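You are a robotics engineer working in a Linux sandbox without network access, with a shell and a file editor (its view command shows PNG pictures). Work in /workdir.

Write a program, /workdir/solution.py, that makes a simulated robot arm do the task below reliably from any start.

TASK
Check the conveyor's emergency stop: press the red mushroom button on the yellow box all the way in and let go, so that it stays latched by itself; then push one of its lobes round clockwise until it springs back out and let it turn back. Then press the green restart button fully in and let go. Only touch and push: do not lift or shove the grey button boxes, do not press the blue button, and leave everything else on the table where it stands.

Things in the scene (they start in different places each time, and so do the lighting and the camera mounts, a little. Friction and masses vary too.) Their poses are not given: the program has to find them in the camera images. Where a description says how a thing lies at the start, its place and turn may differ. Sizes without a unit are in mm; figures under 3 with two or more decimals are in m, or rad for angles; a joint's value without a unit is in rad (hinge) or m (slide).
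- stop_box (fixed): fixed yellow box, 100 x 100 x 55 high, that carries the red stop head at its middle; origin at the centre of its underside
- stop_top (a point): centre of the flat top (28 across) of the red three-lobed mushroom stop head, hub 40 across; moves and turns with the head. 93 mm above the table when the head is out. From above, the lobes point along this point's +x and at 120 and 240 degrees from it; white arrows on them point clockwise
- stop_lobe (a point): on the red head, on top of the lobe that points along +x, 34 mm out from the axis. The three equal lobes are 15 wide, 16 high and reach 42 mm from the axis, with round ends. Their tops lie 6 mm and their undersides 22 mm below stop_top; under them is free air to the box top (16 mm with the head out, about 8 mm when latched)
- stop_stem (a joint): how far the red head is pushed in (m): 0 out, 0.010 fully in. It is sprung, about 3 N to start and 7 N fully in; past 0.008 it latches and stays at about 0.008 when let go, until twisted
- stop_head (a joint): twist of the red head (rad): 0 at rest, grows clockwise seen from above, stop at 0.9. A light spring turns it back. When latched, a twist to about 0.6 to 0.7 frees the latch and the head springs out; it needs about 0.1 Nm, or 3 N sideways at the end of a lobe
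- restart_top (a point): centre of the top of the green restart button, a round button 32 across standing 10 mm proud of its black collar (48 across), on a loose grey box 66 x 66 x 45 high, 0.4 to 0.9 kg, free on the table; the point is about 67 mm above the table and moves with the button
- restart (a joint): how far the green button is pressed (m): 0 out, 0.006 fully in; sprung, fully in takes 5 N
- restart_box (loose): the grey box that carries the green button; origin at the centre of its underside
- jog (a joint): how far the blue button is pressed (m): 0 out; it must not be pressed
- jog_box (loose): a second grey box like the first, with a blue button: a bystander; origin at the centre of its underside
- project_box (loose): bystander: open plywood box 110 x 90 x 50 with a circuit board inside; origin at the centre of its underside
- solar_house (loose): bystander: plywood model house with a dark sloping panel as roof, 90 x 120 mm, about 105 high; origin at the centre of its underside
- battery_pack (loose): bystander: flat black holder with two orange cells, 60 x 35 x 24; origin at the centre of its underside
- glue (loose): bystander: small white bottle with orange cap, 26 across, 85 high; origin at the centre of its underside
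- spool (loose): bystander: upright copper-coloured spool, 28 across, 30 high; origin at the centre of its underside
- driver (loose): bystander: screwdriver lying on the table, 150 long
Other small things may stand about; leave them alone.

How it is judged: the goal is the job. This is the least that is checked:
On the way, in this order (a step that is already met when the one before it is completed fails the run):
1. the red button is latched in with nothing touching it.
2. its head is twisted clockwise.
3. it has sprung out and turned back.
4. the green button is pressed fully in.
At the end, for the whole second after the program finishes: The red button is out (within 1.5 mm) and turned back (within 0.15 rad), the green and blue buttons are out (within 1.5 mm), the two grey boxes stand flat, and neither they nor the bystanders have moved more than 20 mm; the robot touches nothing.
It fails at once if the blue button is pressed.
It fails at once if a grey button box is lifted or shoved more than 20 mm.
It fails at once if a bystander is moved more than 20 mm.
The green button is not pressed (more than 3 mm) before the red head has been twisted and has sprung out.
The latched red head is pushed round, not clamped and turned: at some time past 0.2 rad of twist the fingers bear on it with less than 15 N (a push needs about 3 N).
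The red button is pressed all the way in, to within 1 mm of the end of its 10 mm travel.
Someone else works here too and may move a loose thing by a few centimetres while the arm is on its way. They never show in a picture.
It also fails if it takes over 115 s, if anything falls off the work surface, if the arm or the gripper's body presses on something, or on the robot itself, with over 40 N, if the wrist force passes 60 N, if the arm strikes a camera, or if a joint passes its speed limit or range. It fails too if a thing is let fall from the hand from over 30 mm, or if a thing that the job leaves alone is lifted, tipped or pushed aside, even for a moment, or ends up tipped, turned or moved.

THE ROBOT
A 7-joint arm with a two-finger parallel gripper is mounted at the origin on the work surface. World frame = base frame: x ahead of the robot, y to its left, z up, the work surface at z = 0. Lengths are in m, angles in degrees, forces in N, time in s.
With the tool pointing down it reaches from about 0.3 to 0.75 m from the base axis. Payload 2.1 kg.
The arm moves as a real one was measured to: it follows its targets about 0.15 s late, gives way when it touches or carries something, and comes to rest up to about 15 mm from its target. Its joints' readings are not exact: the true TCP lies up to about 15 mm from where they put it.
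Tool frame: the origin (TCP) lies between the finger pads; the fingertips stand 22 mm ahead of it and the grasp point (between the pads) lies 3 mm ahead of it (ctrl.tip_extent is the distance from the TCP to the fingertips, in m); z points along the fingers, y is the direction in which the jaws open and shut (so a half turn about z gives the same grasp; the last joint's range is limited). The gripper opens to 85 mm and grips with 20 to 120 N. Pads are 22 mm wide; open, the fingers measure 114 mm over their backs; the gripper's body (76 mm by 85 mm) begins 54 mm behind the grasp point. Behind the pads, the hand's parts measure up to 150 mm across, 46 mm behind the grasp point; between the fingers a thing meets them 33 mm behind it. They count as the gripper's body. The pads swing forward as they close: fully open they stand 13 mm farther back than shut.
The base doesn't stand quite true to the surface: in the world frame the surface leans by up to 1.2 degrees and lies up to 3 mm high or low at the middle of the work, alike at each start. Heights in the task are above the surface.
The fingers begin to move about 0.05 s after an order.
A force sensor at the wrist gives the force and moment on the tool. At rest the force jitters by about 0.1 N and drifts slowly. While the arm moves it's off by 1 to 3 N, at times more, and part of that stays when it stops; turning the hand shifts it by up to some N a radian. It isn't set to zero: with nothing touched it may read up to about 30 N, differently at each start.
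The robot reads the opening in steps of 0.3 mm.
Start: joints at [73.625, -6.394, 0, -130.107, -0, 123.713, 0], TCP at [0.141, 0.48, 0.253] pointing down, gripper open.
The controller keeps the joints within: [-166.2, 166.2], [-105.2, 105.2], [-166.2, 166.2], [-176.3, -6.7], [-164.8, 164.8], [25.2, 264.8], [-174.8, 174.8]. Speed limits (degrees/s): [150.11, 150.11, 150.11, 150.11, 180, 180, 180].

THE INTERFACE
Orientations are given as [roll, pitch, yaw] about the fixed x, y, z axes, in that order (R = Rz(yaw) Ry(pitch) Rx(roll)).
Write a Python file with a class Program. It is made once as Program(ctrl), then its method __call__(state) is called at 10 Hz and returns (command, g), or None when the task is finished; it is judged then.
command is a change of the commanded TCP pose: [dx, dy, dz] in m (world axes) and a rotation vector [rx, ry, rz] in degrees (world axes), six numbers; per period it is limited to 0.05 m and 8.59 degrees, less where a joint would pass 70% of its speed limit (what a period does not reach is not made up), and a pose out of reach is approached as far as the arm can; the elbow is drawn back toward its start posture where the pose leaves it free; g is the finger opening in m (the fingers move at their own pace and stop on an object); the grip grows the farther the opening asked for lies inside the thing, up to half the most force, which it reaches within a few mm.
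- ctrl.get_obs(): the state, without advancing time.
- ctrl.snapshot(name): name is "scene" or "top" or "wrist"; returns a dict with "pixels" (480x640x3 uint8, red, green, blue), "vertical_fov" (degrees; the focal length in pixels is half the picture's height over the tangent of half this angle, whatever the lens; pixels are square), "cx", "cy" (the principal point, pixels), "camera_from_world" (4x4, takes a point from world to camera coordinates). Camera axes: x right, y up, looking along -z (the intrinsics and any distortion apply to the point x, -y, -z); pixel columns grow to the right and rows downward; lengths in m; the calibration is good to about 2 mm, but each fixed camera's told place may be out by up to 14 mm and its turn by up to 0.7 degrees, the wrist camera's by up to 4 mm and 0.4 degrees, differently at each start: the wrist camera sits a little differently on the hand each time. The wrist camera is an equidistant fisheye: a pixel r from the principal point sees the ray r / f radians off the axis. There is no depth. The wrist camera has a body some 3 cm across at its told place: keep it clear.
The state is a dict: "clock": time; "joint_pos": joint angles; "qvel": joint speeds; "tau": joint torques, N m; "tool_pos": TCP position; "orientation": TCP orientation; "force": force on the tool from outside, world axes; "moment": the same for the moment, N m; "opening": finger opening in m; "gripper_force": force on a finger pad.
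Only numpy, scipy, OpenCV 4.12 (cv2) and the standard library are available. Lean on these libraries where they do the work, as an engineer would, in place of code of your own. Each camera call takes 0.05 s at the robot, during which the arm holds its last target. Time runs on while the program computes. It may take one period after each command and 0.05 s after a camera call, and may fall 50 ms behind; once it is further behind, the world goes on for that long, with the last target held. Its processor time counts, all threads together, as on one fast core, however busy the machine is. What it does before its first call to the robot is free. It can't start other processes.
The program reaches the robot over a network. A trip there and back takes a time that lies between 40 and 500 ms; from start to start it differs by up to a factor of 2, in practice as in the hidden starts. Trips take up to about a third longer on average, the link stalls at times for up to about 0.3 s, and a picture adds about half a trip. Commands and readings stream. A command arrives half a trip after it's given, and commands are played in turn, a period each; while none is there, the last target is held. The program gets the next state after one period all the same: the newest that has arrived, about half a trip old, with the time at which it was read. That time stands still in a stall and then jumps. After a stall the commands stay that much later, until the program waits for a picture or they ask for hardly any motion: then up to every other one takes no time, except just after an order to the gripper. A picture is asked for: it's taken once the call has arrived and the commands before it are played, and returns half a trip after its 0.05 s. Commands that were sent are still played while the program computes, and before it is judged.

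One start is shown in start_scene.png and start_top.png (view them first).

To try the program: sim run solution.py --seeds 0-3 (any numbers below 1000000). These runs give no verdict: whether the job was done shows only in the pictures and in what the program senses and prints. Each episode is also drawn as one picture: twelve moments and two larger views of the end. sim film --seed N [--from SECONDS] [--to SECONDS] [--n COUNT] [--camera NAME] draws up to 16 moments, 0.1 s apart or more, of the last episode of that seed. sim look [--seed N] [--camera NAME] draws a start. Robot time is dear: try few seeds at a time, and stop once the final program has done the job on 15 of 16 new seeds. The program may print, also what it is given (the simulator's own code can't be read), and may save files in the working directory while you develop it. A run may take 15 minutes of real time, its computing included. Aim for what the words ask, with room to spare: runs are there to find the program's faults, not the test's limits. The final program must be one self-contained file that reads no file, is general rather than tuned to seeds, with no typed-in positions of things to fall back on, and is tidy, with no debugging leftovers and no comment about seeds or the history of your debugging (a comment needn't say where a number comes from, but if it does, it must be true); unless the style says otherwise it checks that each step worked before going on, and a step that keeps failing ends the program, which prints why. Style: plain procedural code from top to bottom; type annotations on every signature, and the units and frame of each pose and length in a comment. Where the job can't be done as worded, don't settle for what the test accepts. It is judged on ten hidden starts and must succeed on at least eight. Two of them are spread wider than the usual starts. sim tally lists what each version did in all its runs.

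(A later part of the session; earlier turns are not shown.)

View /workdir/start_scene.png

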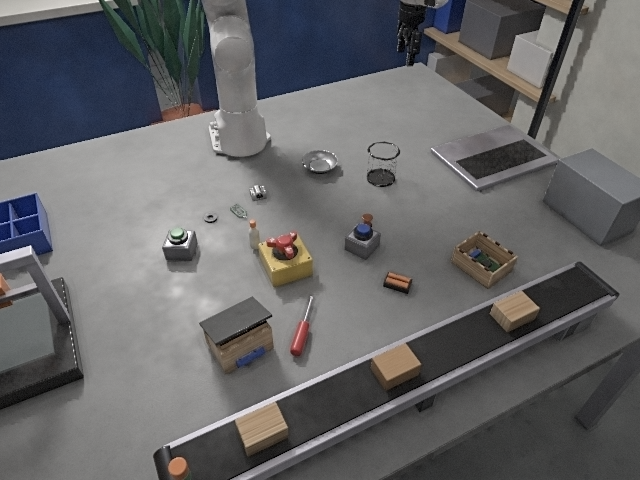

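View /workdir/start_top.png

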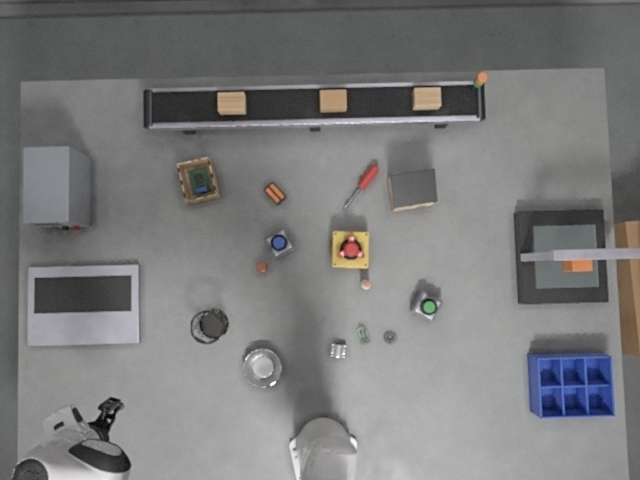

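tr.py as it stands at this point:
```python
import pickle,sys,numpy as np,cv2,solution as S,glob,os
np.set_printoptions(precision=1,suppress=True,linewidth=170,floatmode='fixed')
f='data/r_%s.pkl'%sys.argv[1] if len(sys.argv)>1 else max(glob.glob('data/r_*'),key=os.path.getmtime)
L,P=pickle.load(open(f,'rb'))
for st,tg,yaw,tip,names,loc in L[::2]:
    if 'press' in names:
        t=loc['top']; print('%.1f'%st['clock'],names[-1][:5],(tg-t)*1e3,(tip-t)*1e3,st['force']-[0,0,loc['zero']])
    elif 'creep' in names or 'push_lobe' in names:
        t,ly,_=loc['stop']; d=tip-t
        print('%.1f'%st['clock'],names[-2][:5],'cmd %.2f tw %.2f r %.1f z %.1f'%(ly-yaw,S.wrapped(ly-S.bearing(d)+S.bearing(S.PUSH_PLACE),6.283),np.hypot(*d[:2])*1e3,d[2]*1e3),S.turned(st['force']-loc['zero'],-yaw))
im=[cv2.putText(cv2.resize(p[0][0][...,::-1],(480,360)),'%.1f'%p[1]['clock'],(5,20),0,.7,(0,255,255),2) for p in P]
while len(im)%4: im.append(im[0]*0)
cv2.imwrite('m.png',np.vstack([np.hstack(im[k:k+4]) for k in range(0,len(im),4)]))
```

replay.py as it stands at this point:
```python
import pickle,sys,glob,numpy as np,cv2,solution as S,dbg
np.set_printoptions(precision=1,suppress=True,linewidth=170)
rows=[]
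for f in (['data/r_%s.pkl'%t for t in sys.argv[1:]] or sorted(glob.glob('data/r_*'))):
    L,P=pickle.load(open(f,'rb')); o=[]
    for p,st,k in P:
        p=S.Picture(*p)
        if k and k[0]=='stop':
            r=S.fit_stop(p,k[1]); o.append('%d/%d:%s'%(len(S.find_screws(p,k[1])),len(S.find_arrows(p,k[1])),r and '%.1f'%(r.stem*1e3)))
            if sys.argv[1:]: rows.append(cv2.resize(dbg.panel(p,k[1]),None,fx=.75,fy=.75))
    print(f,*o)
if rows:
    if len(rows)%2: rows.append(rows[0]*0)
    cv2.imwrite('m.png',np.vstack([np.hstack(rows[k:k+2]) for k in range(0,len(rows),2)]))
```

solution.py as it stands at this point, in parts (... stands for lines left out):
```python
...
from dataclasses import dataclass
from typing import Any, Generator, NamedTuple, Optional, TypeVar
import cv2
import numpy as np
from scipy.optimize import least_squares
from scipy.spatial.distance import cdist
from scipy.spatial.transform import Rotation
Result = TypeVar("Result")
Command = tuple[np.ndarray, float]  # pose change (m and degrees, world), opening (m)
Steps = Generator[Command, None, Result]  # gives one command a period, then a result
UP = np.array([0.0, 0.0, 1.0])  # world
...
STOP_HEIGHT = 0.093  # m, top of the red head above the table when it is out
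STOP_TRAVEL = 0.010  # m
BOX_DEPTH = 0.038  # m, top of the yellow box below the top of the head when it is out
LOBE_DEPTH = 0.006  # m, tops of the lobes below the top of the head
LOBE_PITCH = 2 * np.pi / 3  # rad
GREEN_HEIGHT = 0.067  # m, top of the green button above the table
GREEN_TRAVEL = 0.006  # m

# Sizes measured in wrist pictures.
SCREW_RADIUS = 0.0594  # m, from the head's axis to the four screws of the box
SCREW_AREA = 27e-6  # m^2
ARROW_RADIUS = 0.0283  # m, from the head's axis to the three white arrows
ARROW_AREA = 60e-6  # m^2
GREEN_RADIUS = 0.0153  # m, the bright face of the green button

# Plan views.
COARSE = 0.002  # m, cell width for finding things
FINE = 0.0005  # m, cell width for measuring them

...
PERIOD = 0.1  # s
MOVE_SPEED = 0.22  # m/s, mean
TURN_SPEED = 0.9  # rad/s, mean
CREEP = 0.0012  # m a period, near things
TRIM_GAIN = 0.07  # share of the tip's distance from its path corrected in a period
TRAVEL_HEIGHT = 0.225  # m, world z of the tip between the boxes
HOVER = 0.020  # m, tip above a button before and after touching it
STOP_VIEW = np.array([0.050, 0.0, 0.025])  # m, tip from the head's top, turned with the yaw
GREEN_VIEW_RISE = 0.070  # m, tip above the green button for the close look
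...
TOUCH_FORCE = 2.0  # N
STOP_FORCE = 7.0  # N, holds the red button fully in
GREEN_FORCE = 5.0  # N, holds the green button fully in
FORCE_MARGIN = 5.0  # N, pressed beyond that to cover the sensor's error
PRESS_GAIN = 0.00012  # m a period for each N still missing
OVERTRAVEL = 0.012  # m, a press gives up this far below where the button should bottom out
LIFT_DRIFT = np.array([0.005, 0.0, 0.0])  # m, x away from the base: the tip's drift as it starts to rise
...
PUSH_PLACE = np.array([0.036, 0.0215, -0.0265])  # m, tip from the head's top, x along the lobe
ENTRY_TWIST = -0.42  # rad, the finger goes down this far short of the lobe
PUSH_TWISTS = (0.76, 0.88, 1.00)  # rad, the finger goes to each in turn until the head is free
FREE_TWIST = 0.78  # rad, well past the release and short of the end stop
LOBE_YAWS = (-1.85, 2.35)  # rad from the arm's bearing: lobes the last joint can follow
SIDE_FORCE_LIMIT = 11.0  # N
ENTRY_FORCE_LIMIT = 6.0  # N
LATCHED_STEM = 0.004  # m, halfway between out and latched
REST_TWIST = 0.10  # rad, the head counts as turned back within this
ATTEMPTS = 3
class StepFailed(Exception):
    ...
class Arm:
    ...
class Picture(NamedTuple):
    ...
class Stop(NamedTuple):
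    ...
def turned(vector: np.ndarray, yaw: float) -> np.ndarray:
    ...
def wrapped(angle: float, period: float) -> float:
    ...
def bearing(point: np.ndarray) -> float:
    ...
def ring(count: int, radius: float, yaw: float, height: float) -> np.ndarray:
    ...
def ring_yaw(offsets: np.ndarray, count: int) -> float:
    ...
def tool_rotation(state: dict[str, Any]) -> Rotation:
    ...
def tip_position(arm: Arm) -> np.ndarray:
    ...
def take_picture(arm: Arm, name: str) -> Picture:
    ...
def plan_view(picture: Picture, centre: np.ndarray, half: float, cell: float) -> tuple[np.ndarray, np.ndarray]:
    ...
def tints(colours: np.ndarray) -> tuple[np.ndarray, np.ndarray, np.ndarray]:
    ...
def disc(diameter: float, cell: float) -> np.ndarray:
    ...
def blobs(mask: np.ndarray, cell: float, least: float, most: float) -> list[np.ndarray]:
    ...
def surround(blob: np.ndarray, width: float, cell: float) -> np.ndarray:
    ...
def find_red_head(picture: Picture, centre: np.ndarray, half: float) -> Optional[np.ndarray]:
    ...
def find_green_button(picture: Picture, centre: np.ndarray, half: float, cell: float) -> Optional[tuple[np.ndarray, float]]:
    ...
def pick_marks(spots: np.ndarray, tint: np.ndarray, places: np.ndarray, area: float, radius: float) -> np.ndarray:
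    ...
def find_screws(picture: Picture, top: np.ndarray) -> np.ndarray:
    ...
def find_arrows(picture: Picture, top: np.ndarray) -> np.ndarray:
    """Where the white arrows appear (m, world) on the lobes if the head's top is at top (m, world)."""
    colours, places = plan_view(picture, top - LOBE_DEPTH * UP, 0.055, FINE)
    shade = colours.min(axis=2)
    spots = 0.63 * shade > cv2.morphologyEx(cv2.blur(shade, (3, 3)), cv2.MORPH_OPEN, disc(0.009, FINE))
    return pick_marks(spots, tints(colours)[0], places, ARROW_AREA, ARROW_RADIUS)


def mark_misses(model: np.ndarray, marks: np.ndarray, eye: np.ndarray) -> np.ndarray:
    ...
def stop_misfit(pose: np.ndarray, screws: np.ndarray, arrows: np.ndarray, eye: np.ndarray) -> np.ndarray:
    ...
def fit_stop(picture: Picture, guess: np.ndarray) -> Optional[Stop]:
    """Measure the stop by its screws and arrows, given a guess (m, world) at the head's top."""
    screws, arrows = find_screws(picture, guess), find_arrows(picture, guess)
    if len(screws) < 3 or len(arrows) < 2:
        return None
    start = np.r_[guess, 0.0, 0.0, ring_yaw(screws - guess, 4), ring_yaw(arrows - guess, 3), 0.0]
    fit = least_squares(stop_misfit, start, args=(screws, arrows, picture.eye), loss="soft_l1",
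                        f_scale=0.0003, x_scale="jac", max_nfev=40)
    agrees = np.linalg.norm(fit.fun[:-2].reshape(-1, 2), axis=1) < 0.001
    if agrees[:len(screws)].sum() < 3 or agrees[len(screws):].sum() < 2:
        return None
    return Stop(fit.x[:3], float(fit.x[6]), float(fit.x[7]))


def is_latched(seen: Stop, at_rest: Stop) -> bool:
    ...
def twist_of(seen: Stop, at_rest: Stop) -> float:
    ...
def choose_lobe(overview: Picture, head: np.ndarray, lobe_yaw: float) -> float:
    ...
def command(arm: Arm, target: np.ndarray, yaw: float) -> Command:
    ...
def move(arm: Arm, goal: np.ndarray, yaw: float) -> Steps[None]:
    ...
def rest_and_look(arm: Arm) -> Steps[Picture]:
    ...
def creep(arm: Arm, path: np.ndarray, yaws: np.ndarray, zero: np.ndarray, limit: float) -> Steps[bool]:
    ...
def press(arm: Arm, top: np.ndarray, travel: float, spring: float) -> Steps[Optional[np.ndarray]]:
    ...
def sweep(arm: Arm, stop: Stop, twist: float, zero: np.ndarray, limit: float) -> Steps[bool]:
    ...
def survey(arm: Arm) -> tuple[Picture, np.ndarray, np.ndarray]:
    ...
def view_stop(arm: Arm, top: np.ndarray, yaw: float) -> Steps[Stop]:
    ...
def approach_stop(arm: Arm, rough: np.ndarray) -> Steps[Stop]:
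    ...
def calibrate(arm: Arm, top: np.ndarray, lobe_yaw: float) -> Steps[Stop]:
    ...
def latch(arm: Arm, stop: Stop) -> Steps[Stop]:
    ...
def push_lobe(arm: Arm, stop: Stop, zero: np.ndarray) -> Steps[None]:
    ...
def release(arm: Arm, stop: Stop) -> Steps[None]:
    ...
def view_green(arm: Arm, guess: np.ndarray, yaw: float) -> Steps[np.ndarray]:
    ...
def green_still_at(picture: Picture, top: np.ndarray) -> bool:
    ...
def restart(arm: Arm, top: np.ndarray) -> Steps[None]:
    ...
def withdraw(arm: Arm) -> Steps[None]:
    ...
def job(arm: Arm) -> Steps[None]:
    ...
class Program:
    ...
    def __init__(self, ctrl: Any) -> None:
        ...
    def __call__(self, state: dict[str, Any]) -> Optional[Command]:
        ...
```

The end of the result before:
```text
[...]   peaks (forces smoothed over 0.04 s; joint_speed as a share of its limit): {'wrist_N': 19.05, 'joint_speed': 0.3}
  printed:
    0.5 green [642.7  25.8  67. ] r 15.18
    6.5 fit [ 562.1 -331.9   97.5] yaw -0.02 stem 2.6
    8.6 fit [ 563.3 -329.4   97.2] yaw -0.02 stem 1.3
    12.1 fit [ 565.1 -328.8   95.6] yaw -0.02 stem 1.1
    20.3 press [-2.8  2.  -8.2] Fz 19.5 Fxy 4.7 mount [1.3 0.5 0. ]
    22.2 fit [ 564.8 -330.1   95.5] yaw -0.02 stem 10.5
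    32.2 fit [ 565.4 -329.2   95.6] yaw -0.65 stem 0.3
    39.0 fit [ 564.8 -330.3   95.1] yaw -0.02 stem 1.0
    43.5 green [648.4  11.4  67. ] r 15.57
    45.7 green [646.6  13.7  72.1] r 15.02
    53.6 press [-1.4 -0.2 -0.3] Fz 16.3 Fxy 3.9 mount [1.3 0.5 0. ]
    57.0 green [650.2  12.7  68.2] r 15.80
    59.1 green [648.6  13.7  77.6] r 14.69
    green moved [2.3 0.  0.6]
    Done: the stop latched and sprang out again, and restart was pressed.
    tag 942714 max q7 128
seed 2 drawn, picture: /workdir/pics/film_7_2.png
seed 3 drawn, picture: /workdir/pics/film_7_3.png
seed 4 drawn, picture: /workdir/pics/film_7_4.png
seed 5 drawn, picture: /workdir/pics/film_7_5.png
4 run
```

```bash
cd /workdir; python3 tr.py 942714 | tail -95; cp m.png m2.png; python3 replay.py;  python3 replay.py 861487
```

View /workdir/m.png

View /workdir/m2.png

```text
16.8 press [  0.1  -0.5 -15.7] [-2.9  2.0 -0.5] [ 0.4 -6.8  5.0]
17.0 press [  0.1  -0.5 -17.7] [-2.8  2.0 -2.1] [ 0.3 -6.4  5.9]
17.2 press [  0.1  -0.5 -19.6] [-2.8  2.0 -4.0] [ 0.6 -6.2  6.4]
17.5 press [  0.1  -0.5 -21.4] [-2.8  2.0 -5.8] [ 0.2 -6.2  6.4]
17.7 press [  0.1  -0.5 -23.1] [-2.7  2.0 -7.7] [ 0.1 -6.3  6.9]
17.9 press [  0.1  -0.5 -24.2] [-2.7  2.0 -7.9] [-0.7 -5.7  9.6]
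18.0 press [  0.1  -0.5 -25.0] [-2.7  2.0 -7.9] [-0.4 -5.6 10.6]
18.3 rest_ [  0.1  -0.5 -25.3] [-2.7  2.0 -8.0] [-0.9 -5.4 12.7]
18.4 rest_ [  0.1  -0.5 -25.3] [-2.8  2.0 -8.1] [-1.2 -5.3 13.9]
18.7 rest_ [  0.1  -0.5 -25.3] [-2.8  2.0 -8.2] [-1.4 -5.3 14.9]
19.6 move [ -4.2   2.0 -22.7] [-2.8  2.0 -8.2] [-1.6 -5.0 16.0]
19.8 move [-4.2  2.0 -6.8] [-2.8  2.0 -8.2] [-1.6 -5.0 15.9]
20.0 move [-4.2  2.0 12.5] [-2.8  2.0 -8.2] [-1.6 -5.1 16.0]
20.2 move [-4.2  2.0 21.8] [-2.9  2.0 -8.3] [-0.9 -5.4 16.9]
24.0 creep cmd -0.42 tw -0.46 r 42.4 z 9.0 [0.0 0.0 0.0]
24.2 creep cmd -0.42 tw -0.46 r 42.4 z 9.0 [0.1 0.0 0.2]
24.4 creep cmd -0.42 tw -0.46 r 42.4 z 9.0 [ 0.0 -0.0  0.1]
24.6 creep cmd -0.42 tw -0.46 r 42.4 z 9.0 [ 0.1 -0.1  0.0]
24.8 creep cmd -0.42 tw -0.46 r 41.9 z 7.1 [-0.2  0.2 -0.1]
25.0 creep cmd -0.42 tw -0.44 r 41.1 z 4.4 [-0.1  0.2  0.2]
25.2 creep cmd -0.42 tw -0.43 r 40.5 z 2.1 [-0.1  0.6  0.2]
25.4 creep cmd -0.42 tw -0.43 r 39.9 z 0.2 [-0.2  0.1  0.4]
25.6 creep cmd -0.42 tw -0.41 r 39.2 z -2.4 [-0.1  0.2  0.2]
25.8 creep cmd -0.42 tw -0.40 r 38.6 z -4.4 [-0.3  0.2  0.4]
26.0 creep cmd -0.42 tw -0.39 r 37.9 z -7.0 [-0.1  0.4  0.3]
26.2 creep cmd -0.42 tw -0.37 r 37.4 z -9.5 [-0.2  0.1  0.7]
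26.4 creep cmd -0.42 tw -0.35 r 36.8 z -12.1 [-0.3  0.5  0.1]
26.6 creep cmd -0.42 tw -0.34 r 36.7 z -14.3 [-0.4  0.3  0.1]
26.8 creep cmd -0.42 tw -0.34 r 36.9 z -16.7 [-0.1 -0.3  0.1]
27.0 creep cmd -0.36 tw -0.34 r 37.5 z -19.2 [-0.3  0.3  0.3]
27.2 creep cmd -0.30 tw -0.35 r 38.2 z -21.8 [-0.3  0.0  0.4]
27.4 creep cmd -0.25 tw -0.37 r 38.9 z -24.3 [-0.2  0.1  0.0]
27.6 creep cmd -0.19 tw -0.35 r 39.9 z -26.5 [-0.0 -0.0  0.2]
27.8 creep cmd -0.13 tw -0.28 r 42.0 z -27.2 [-0.1 -0.3 -0.0]
28.0 creep cmd -0.07 tw -0.23 r 44.0 z -27.5 [-0.5  0.4  0.6]
28.2 creep cmd -0.02 tw -0.18 r 46.0 z -27.9 [-0.7  0.1  0.2]
28.4 creep cmd 0.04 tw -0.14 r 47.9 z -27.9 [-0.6  0.5  0.1]
28.6 creep cmd 0.10 tw -0.10 r 48.9 z -28.7 [-0.2 -0.5 -0.1]
28.8 creep cmd 0.16 tw -0.07 r 49.2 z -29.9 [ 0.4 -0.6  0.2]
29.0 creep cmd 0.21 tw -0.04 r 49.4 z -31.4 [-0.1 -0.2 -0.1]
29.2 creep cmd 0.27 tw -0.02 r 49.2 z -32.6 [ 0.8 -0.2 -0.1]
29.4 creep cmd 0.33 tw 0.03 r 48.0 z -32.3 [ 0.2  0.4 -0.1]
29.6 creep cmd 0.39 tw 0.09 r 46.7 z -31.5 [ 0.0  0.8 -0.0]
29.8 creep cmd 0.44 tw 0.13 r 46.8 z -31.2 [ 0.8  0.5 -1.1]
30.0 creep cmd 0.50 tw 0.19 r 46.4 z -30.7 [ 0.0  1.3 -0.2]
30.2 creep cmd 0.56 tw 0.25 r 45.5 z -29.8 [ 0.7  0.9 -0.5]
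30.4 creep cmd 0.62 tw 0.29 r 45.3 z -29.4 [ 0.5  1.7 -1.2]
30.6 creep cmd 0.67 tw 0.33 r 45.4 z -29.3 [ 0.5  2.3 -1.1]
30.8 creep cmd 0.73 tw 0.40 r 45.2 z -29.3 [ 1.0  2.8 -1.5]
31.0 push_ cmd 0.76 tw 0.46 r 45.1 z -29.2 [ 1.5  2.9 -2.2]
31.2 push_ cmd 0.76 tw 0.53 r 44.9 z -29.2 [ 1.8  3.6 -3.1]
31.4 push_ cmd 0.76 tw 0.58 r 44.8 z -29.1 [ 1.7  3.8 -3.3]
32.3 creep cmd 0.70 tw 0.68 r 43.0 z -27.0 [ 2.0  2.2 -1.7]
32.5 creep cmd 0.64 tw 0.68 r 43.0 z -27.0 [ 2.2  2.2 -1.5]
32.7 creep cmd 0.59 tw 0.68 r 43.0 z -27.0 [ 2.2  2.0 -1.6]
32.9 creep cmd 0.53 tw 0.68 r 42.8 z -26.9 [ 3.0  2.2 -1.7]
33.1 creep cmd 0.47 tw 0.67 r 42.4 z -27.0 [ 3.3  2.0 -1.6]
33.3 creep cmd 0.41 tw 0.66 r 41.7 z -26.9 [ 2.6  1.7 -1.6]
33.5 creep cmd 0.36 tw 0.61 r 39.7 z -25.3 [ 2.7  1.2 -1.3]
33.7 creep cmd 0.30 tw 0.56 r 38.6 z -23.8 [ 1.7  1.8 -1.8]
33.9 creep cmd 0.24 tw 0.52 r 37.9 z -22.5 [ 1.8  1.5 -2.1]
34.1 creep cmd 0.18 tw 0.45 r 37.5 z -21.5 [ 1.5 -0.0 -0.6]
34.3 creep cmd 0.13 tw 0.39 r 37.5 z -21.4 [ 1.4  0.4 -0.4]
34.5 creep cmd 0.07 tw 0.31 r 37.9 z -21.4 [ 1.4  0.3 -0.0]
34.7 creep cmd 0.01 tw 0.24 r 38.2 z -21.4 [1.1 0.6 0.6]
34.9 creep cmd -0.05 tw 0.15 r 38.4 z -21.6 [0.8 0.4 0.5]
35.1 creep cmd -0.10 tw 0.08 r 38.4 z -22.4 [ 0.1 -0.3  0.2]
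35.3 creep cmd -0.16 tw 0.00 r 38.7 z -23.5 [-0.2  0.1  0.9]
35.5 creep cmd -0.22 tw -0.07 r 39.3 z -24.4 [-0.2  0.0  0.2]
35.7 creep cmd -0.28 tw -0.12 r 39.9 z -25.9 [-0.1 -0.6  0.4]
35.9 creep cmd -0.33 tw -0.19 r 40.9 z -26.4 [-0.4 -0.1  0.1]
36.1 creep cmd -0.39 tw -0.24 r 41.5 z -26.7 [-0.3 -0.1  0.0]
48.4 press [ 0.1  0.1 18.8] [-1.8 -1.2 17.9] [ 1.9 -6.2  0.0]
48.6 press [ 0.4  0.3 16.4] [-1.8 -1.3 17.9] [ 2.0 -6.0  0.2]
48.8 press [ 0.6  0.4 14.0] [-1.8 -1.3 17.9] [ 1.8 -6.1  0.1]
49.0 press [ 0.9  0.6 11.6] [-1.8 -1.3 17.9] [ 1.7 -6.0  0.1]
49.2 press [1.1 0.8 9.2] [-1.8 -1.2 17.8] [ 2.1 -6.0  0.1]
49.4 press [1.4 0.9 6.8] [-2.0 -1.0 17.0] [ 2.0 -6.3  0.1]
49.6 press [1.7 1.1 4.4] [-1.9 -0.8 14.0] [ 2.0 -6.1 -0.2]
49.8 press [1.9 1.2 2.0] [-1.8 -0.6 11.5] [ 1.7 -6.1  0.6]
50.0 press [ 2.2  1.2 -0.4] [-1.6 -0.5  9.5] [ 1.9 -6.2  0.2]
50.2 press [ 2.4  1.3 -2.8] [-1.5 -0.3  6.8] [ 1.6 -6.2  0.0]
50.4 press [ 2.6  1.3 -5.2] [-1.4 -0.3  5.7] [ 1.4 -6.1  1.9]
50.6 press [ 2.6  1.3 -7.6] [-1.4 -0.3  4.5] [ 1.4 -6.3  2.1]
50.8 press [ 2.6  1.3 -9.7] [-1.4 -0.2  2.7] [ 1.2 -6.1  3.3]
51.0 press [  2.6   1.3 -11.7] [-1.4 -0.2  1.3] [ 0.7 -6.2  4.1]
51.2 press [  2.6   1.3 -13.2] [-1.3 -0.2  0.0] [-0.6 -6.5  7.2]
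51.4 press [  2.6   1.3 -14.1] [-1.3 -0.2 -0.0] [-0.5 -6.1  8.0]
51.6 press [  2.6   1.3 -14.8] [-1.4 -0.2 -0.1] [-0.7 -6.3  9.6]
51.8 rest_ [  2.6   1.3 -14.8] [-1.4 -0.2 -0.2] [-0.8 -6.3 10.7]
52.0 rest_ [  2.6   1.3 -14.8] [-1.4 -0.2 -0.2] [-1.1 -6.3 11.8]
52.9 press [ -2.4   1.2 -14.8] [-1.4 -0.2 -0.3] [-1.5 -6.5 13.1]
53.1 move [-2.4  1.2 -4.3] [-1.4 -0.2 -0.3] [-1.4 -6.4 13.1]
53.3 move [-2.4  1.2 15.2] [-1.4 -0.2 -0.3] [-1.5 -6.4 13.0]
53.5 move [-2.4  1.2 25.7] [-1.5 -0.2 -0.5] [-1.9 -6.7 16.3]
data/r_276246.pkl 4/3:3.9 4/3:1.2 4/3:0.6 4/3:8.5 4/3:0.4 4/3:0.7
data/r_280487.pkl 4/2:2.5 4/3:1.6 4/3:0.8 4/3:9.3 4/3:0.8 4/3:1.7
data/r_510904.pkl 4/2:2.8 4/3:2.7 4/3:1.2 4/3:10.2 4/3:0.8 4/3:1.3
data/r_861487.pkl 4/3:1.7 4/3:1.3 4/3:None 4/3:2.0 4/3:9.8 2/3:None 2/3:None 3/3:0.4 4/3:1.7
data/r_942714.pkl 4/3:2.6 4/3:1.3 4/3:1.1 4/4:10.5 3/3:0.3 4/3:1.0
[10, 32, 12, 26, 98, 89, 27, 26, 21] 4 [71, 74, 81] 3 
[30, 26, 28, 27] 4 [71, 71, 69] 3 
[54, 26, 32, 27, 302, 28, 34, 32, 22, 14, 16, 27, 14, 39, 29, 10] 4 [66, 72, 100] 3 
[79, 22, 10, 31, 111, 28, 49, 27, 90, 20, 34, 27, 140] 4 [67, 72, 89] 3 
[134, 22, 14, 12, 32, 423, 26, 28, 12, 28, 20, 27, 10, 53] 4 [62, 67, 80] 3 
[350, 307, 12, 13, 18, 154, 65, 13, 89, 28, 12, 29, 65] 2 [16, 61, 56, 10, 66] 3 
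[338, 20, 14, 17, 12, 229, 66, 11, 28, 12, 28, 63] 2 [68, 74, 11, 62, 74] 3 
[314, 18, 12, 11, 62, 28, 38, 14, 143, 68, 26, 55, 29, 29] 3 [66, 90, 60, 23, 64] 3 
[113, 31, 26, 272, 28, 39, 26, 13, 27, 30, 27, 14] 4 [65, 71, 10, 88] 3 
data/r_861487.pkl 4/3:1.7 4/3:1.3 4/3:None 4/3:2.0 4/3:9.8 2/3:None 2/3:None 3/3:0.4 4/3:1.7
```

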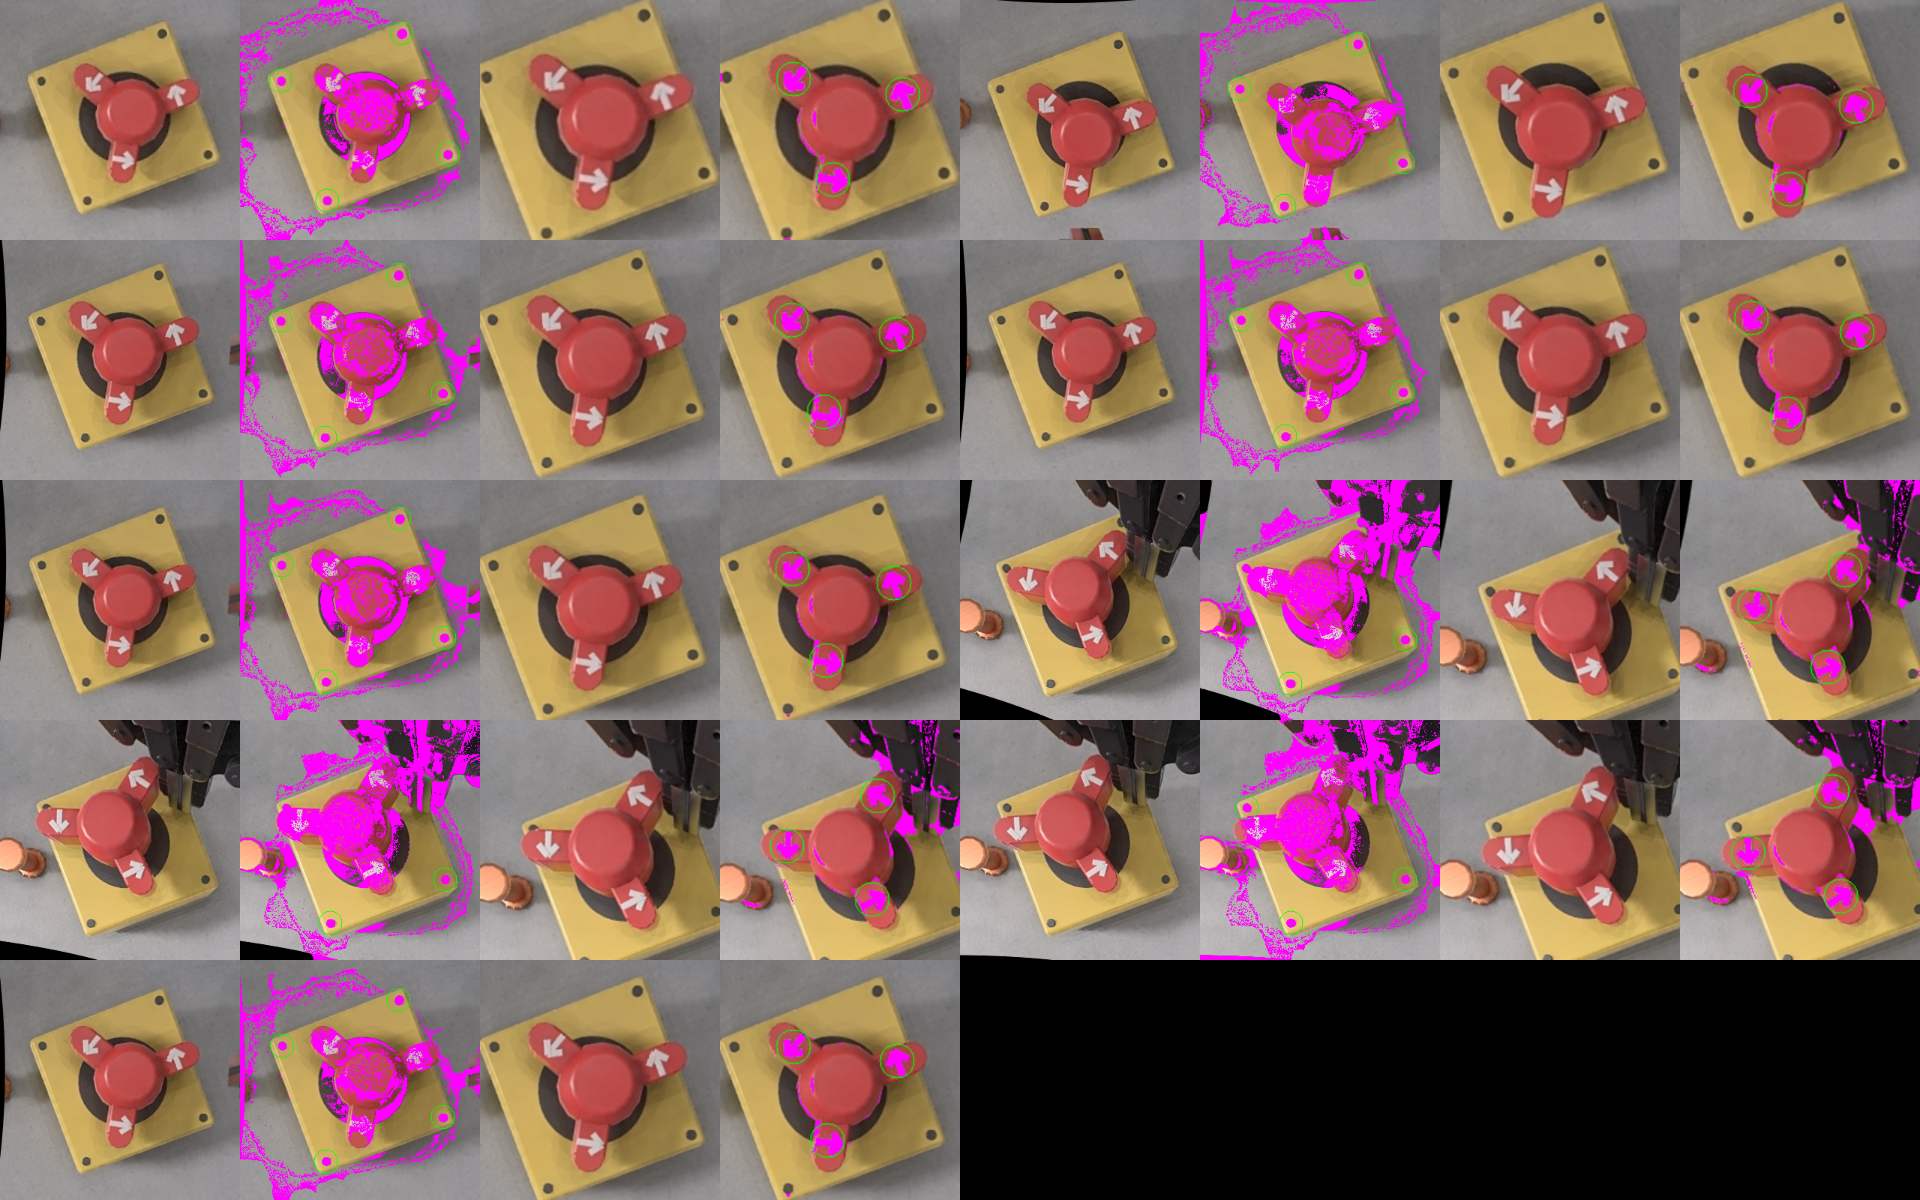

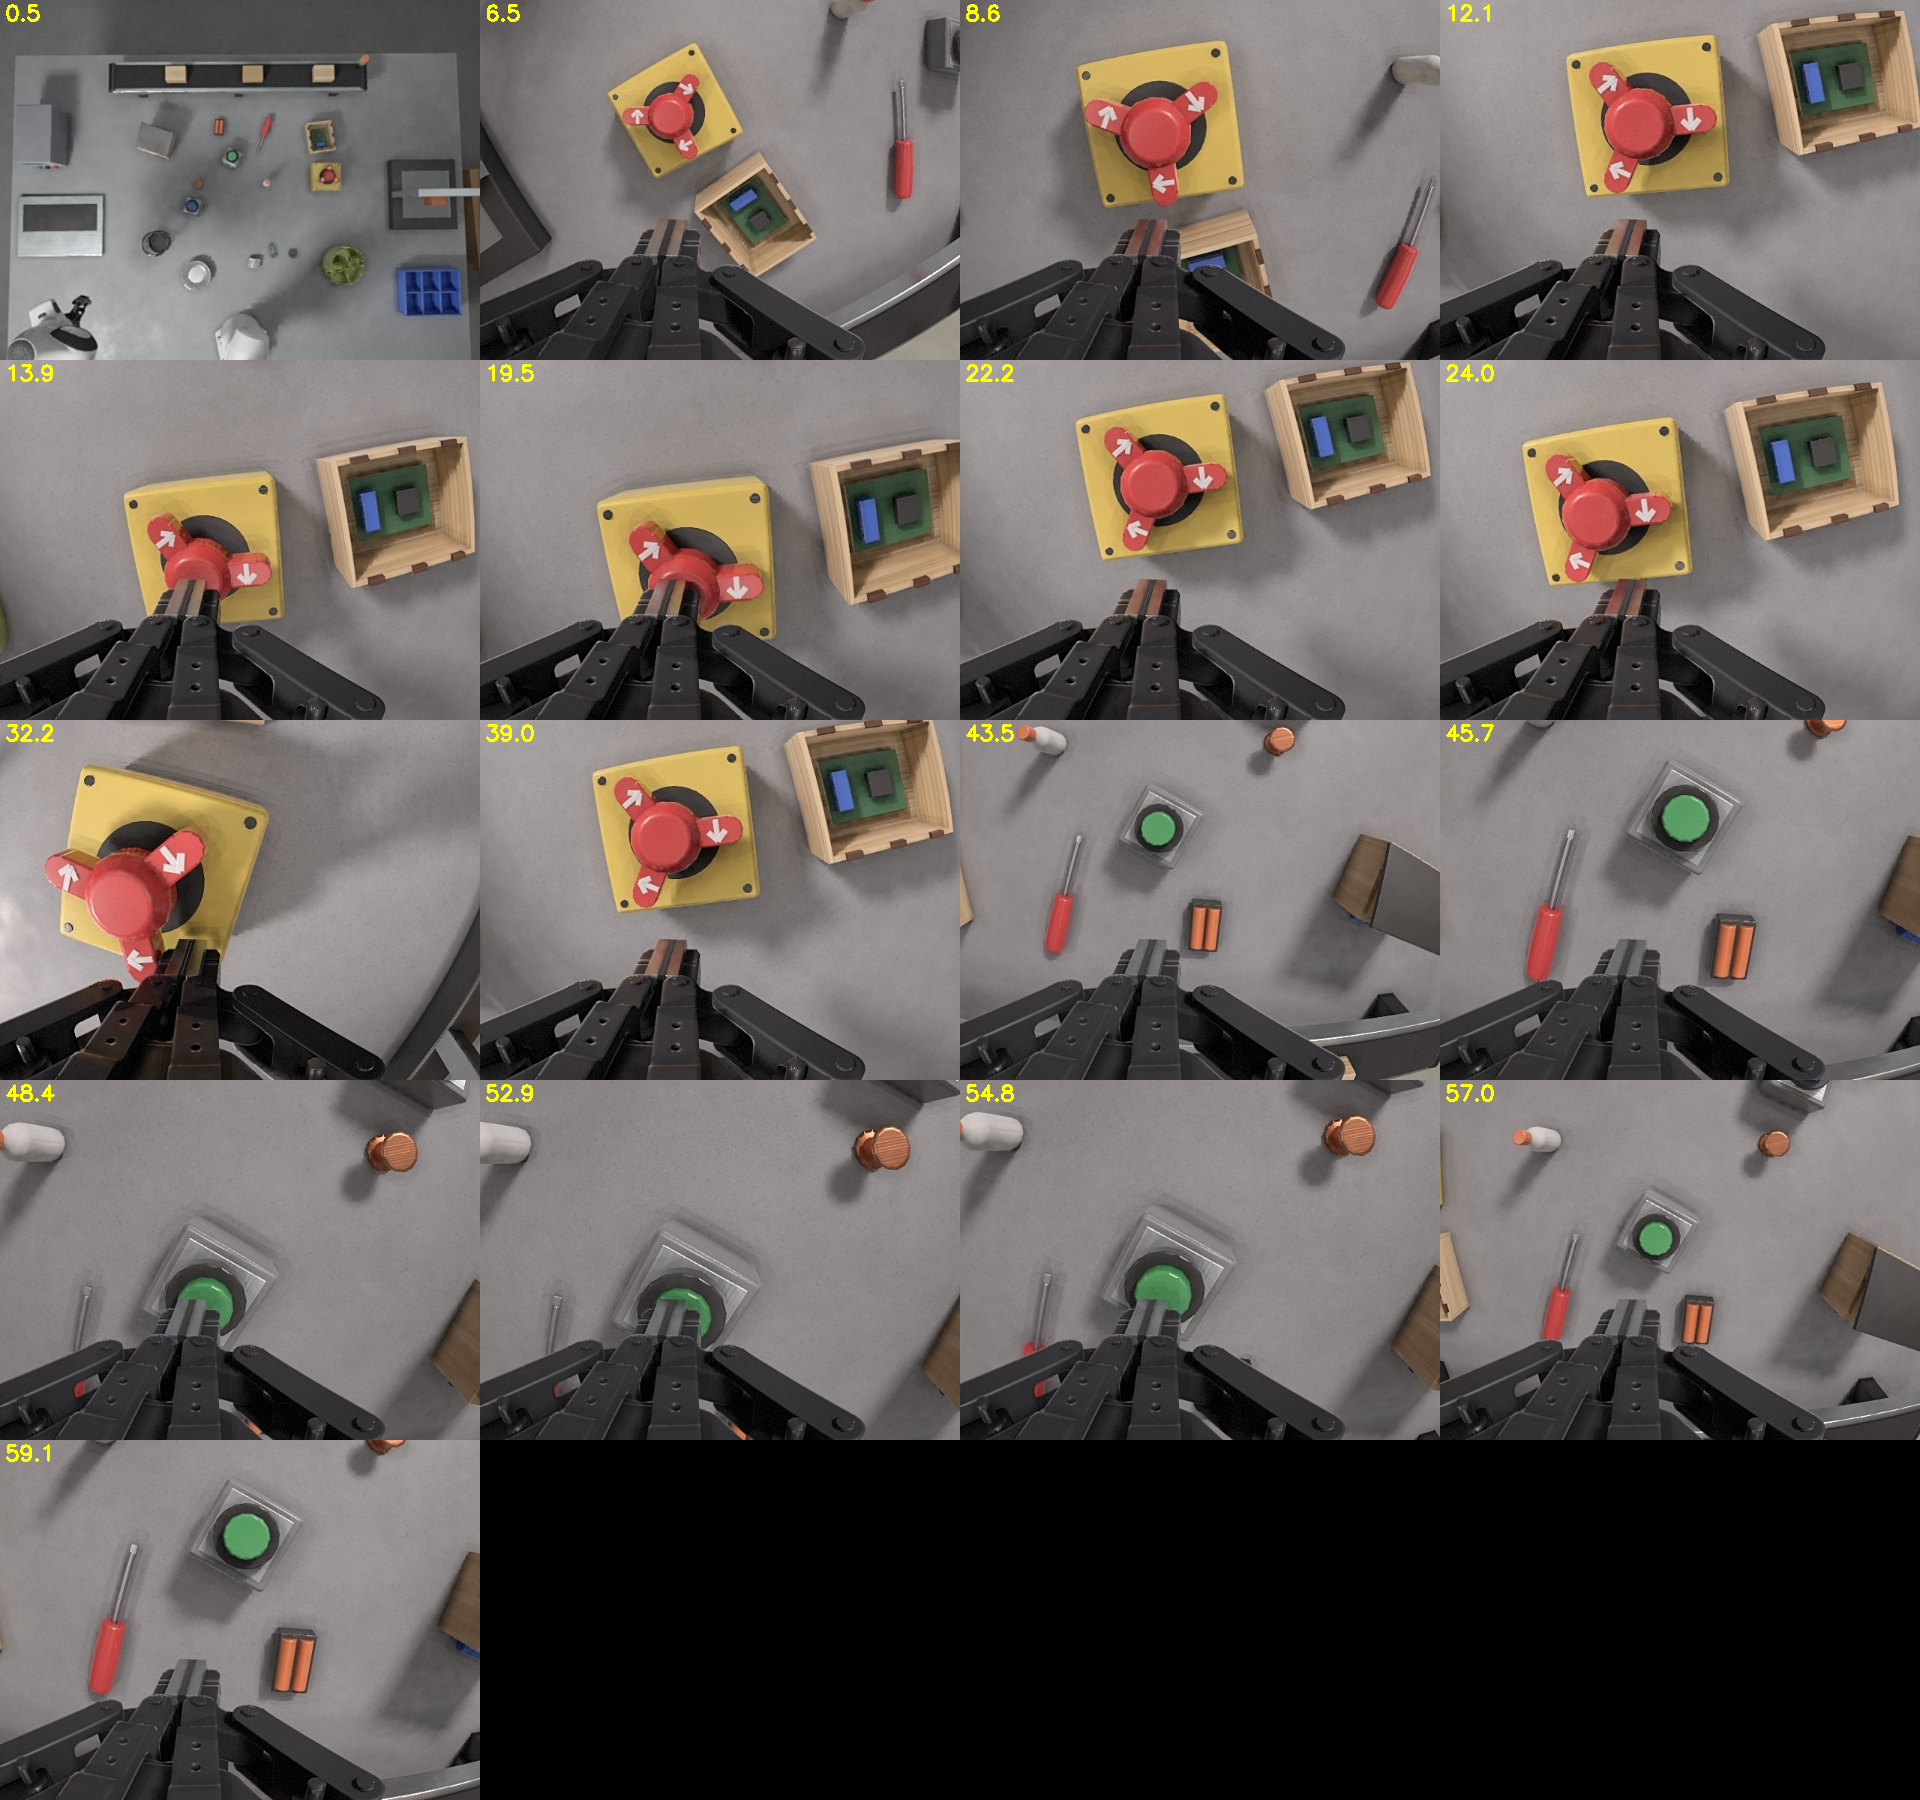

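```bash
cd /workdir; cat > st.py <<'E'
import pickle,sys,numpy as np,solution as S,glob,os
np.set_printoptions(precision=1,suppress=True,linewidth=200)
fs=sorted(glob.glob('data/r_*'),key=os.path.getmtime)[-int(sys.argv[1]):]
for f in fs:
    L,P=pickle.load(open(f,'rb')); R=[]
    for st,tg,yaw,tip,names,loc in L:
        if 'creep' in names or 'push_lobe' in names:
            t,ly,_=loc['stop']; d=tip-t
            if d[2]<-.012: R.append([S.wrapped(ly-S.bearing(d)+S.bearing(S.PUSH_PLACE),6.283),np.hypot(*d[:2])*1e3,d[2]*1e3,np.linalg.norm(st['force']-loc['zero'])])
    R=np.array(R); k=R[:,0].argmax(); C=R[:k][R[:k,0]>0.05]
    print(f[7:13],'all r %.0f..%.0f z %.0f..%.0f | pushing r %.0f..%.0f z %.0f..%.0f | tw %.2f F %.1f'%(R[:,1].min(),R[:,1].max(),R[:,2].min(),R[k:,2].max(),C[:,1].min(),C[:,1].max(),C[:,2].min(),C[:,2].max(),R[k,0],R[:,3].max()))
    if len(sys.argv)>2:
        i=max(j for j,l in enumerate(L) if 'press' in l[4]); b=L[i-4][3]
        print('   ',*[S.turned(l[3]-b,-S.bearing(b))*1e3 for l in L[i-2:i+6]])
E
python3 st.py 5 x
python3 - <<'E'
s=open('solution.py').read()
def rep(a,b):
    global s
    assert s.count(a)==1,a
    s=s.replace(a,b)
rep('''    shade = colours.min(axis=2)
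    spots = 0.63 * shade > cv2.morphologyEx(cv2.blur(shade, (3, 3)), cv2.MORPH_OPEN, disc(0.009, FINE))
''','''    shade = cv2.blur(colours.min(axis=2).astype(np.float32), (3, 3))
    ground = cv2.morphologyEx(shade, cv2.MORPH_OPEN, disc(0.009, FINE))
    peak = cv2.dilate(shade, disc(0.015, FINE))
    spots = (shade > (ground + peak) / 2) & (0.75 * peak > ground)
''')
rep("len(screws) < 3 or len(arrows) < 2:","len(screws) < 2 or len(arrows) < 2:")
rep("if agrees[:len(screws)].sum() < 3 or agrees[len(screws):].sum() < 2:","if agrees.sum() < 5 or agrees[len(screws):].sum() < 2:")
rep("ARROW_AREA = 60e-6","ARROW_AREA = 52e-6")
open('solution.py','w').write(s)
E
python3 replay.py; python3 replay.py 861487 510904 | head -20
```

```text
276246 all r 36..43 z -32..-28 | pushing r 41..42 z -28..-28 | tw 0.82 F 4.7
    [0. 0. 0.] [-0. -0. -0.] [ 0. -0.  0.] [ 0.1 -0.   0.1] [0.2 0.  0.4] [0.6 0.  1. ] [ 2.8 -0.   5.1] [ 5.4 -0.   9.7]
510904 all r 38..45 z -30..-26 | pushing r 41..42 z -27..-26 | tw 0.78 F 4.3
    [-0.1  0.  -0.2] [-0.1  0.  -0.1] [0.  0.  0.2] [0.3 0.  0.8] [ 1.6 -0.   3.9] [ 5.4 -0.1 11.3] [ 7.5 -0.2 18. ] [ 7.7 -0.3 22.6]
280487 all r 38..44 z -31..-26 | pushing r 40..41 z -27..-27 | tw 0.74 F 3.1
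    [-0. -0. -0.] [-0.1 -0.  -0.2] [-0.1  0.  -0.1] [0.1 0.  0.2] [0.5 0.  1.3] [ 2.7 -0.1  6.6] [ 5.3  0.  12.9] [ 8.1  0.1 20.1]
942714 all r 37..49 z -33..-21 | pushing r 43..48 z -32..-27 | tw 0.68 F 5.3
    [-0. -0.  0.] [ 0. -0.  0.] [-0.1  0.  -0.2] [-0.   0.  -0.1] [0.1 0.  0.3] [0.4 0.  1.1] [2.2 0.1 5.5] [ 4.7  0.3 11.8]
861487 all r 37..49 z -28..-23 | pushing r 42..49 z -28..-27 | tw 0.88 F 5.8
    [ 0.  0. -0.] [0. 0. 0.] [-0.1  0.  -0.2] [-0.  0. -0.] [0.1 0.  0.3] [0.7 0.  1.7] [2.7 0.1 6.5] [ 5.3  0.2 12.8]
data/r_276246.pkl 4/3:2.1 4/3:0.8 4/3:0.6 4/3:8.3 4/3:0.1 4/3:0.8
data/r_280487.pkl 4/3:2.5 4/3:1.4 4/3:0.6 4/3:8.6 4/2:0.9 4/3:0.6
data/r_510904.pkl 4/3:2.0 4/3:1.4 4/3:1.1 4/3:8.9 4/3:0.9 4/3:1.2
data/r_861487.pkl 4/3:1.8 4/3:1.2 4/3:1.4 4/3:1.0 4/3:9.2 2/3:7.7 2/3:0.2 3/3:0.5 4/3:1.1
data/r_942714.pkl 4/3:1.9 4/3:1.6 4/3:1.0 4/3:9.1 3/3:0.2 4/3:0.9
[10, 32, 12, 26, 98, 89, 27, 26, 21] 4 [68, 71, 18, 16, 70] 3 
[30, 26, 28, 27] 4 [66, 66, 64] 3 
[54, 26, 32, 27, 302, 28, 34, 32, 22, 14, 16, 27, 14, 39, 29, 10] 4 [62, 64, 66] 3 
[79, 22, 10, 31, 111, 28, 49, 27, 90, 20, 34, 27, 140] 4 [62, 66, 65] 3 
[134, 22, 14, 12, 32, 423, 26, 28, 12, 28, 20, 27, 10, 53] 4 [57, 60, 61] 3 
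[350, 307, 12, 13, 18, 154, 65, 13, 89, 28, 12, 29, 65] 2 [55, 53, 34, 53] 3 
[338, 20, 14, 17, 12, 229, 66, 11, 28, 12, 28, 63] 2 [62, 66, 58, 14, 52, 60] 3 
[314, 18, 12, 11, 62, 28, 38, 14, 143, 68, 26, 55, 29, 29] 3 [63, 83, 59, 15, 18, 60] 3 
[113, 31, 26, 272, 28, 39, 26, 13, 27, 30, 27, 14] 4 [61, 64, 65] 3 
data/r_861487.pkl 4/3:1.8 4/3:1.2 4/3:1.4 4/3:1.0 4/3:9.2 2/3:7.7 2/3:0.2 3/3:0.5 4/3:1.1
[32, 962, 29, 32, 15, 175, 30, 30, 37] 4 [63, 69, 15, 73] 3 
[22, 33, 28, 28, 16, 20, 13, 18, 30, 27] 4 [62, 68, 18, 66] 3 
[930, 32, 28, 28, 29] 4 [63, 22, 66, 15, 11, 66] 3 
[31, 28, 70, 10, 1201, 18, 29, 29] 4 [56, 15, 59, 59] 3 
[35, 29, 12, 14, 32, 31] 4 [68, 63, 11, 30, 68, 17] 3 
[1015, 32, 28, 29, 30, 29] 4 [64, 22, 67, 65] 3 
data/r_510904.pkl 4/3:2.0 4/3:1.4 4/3:1.1 4/3:8.9 4/3:0.9 4/3:1.2
```

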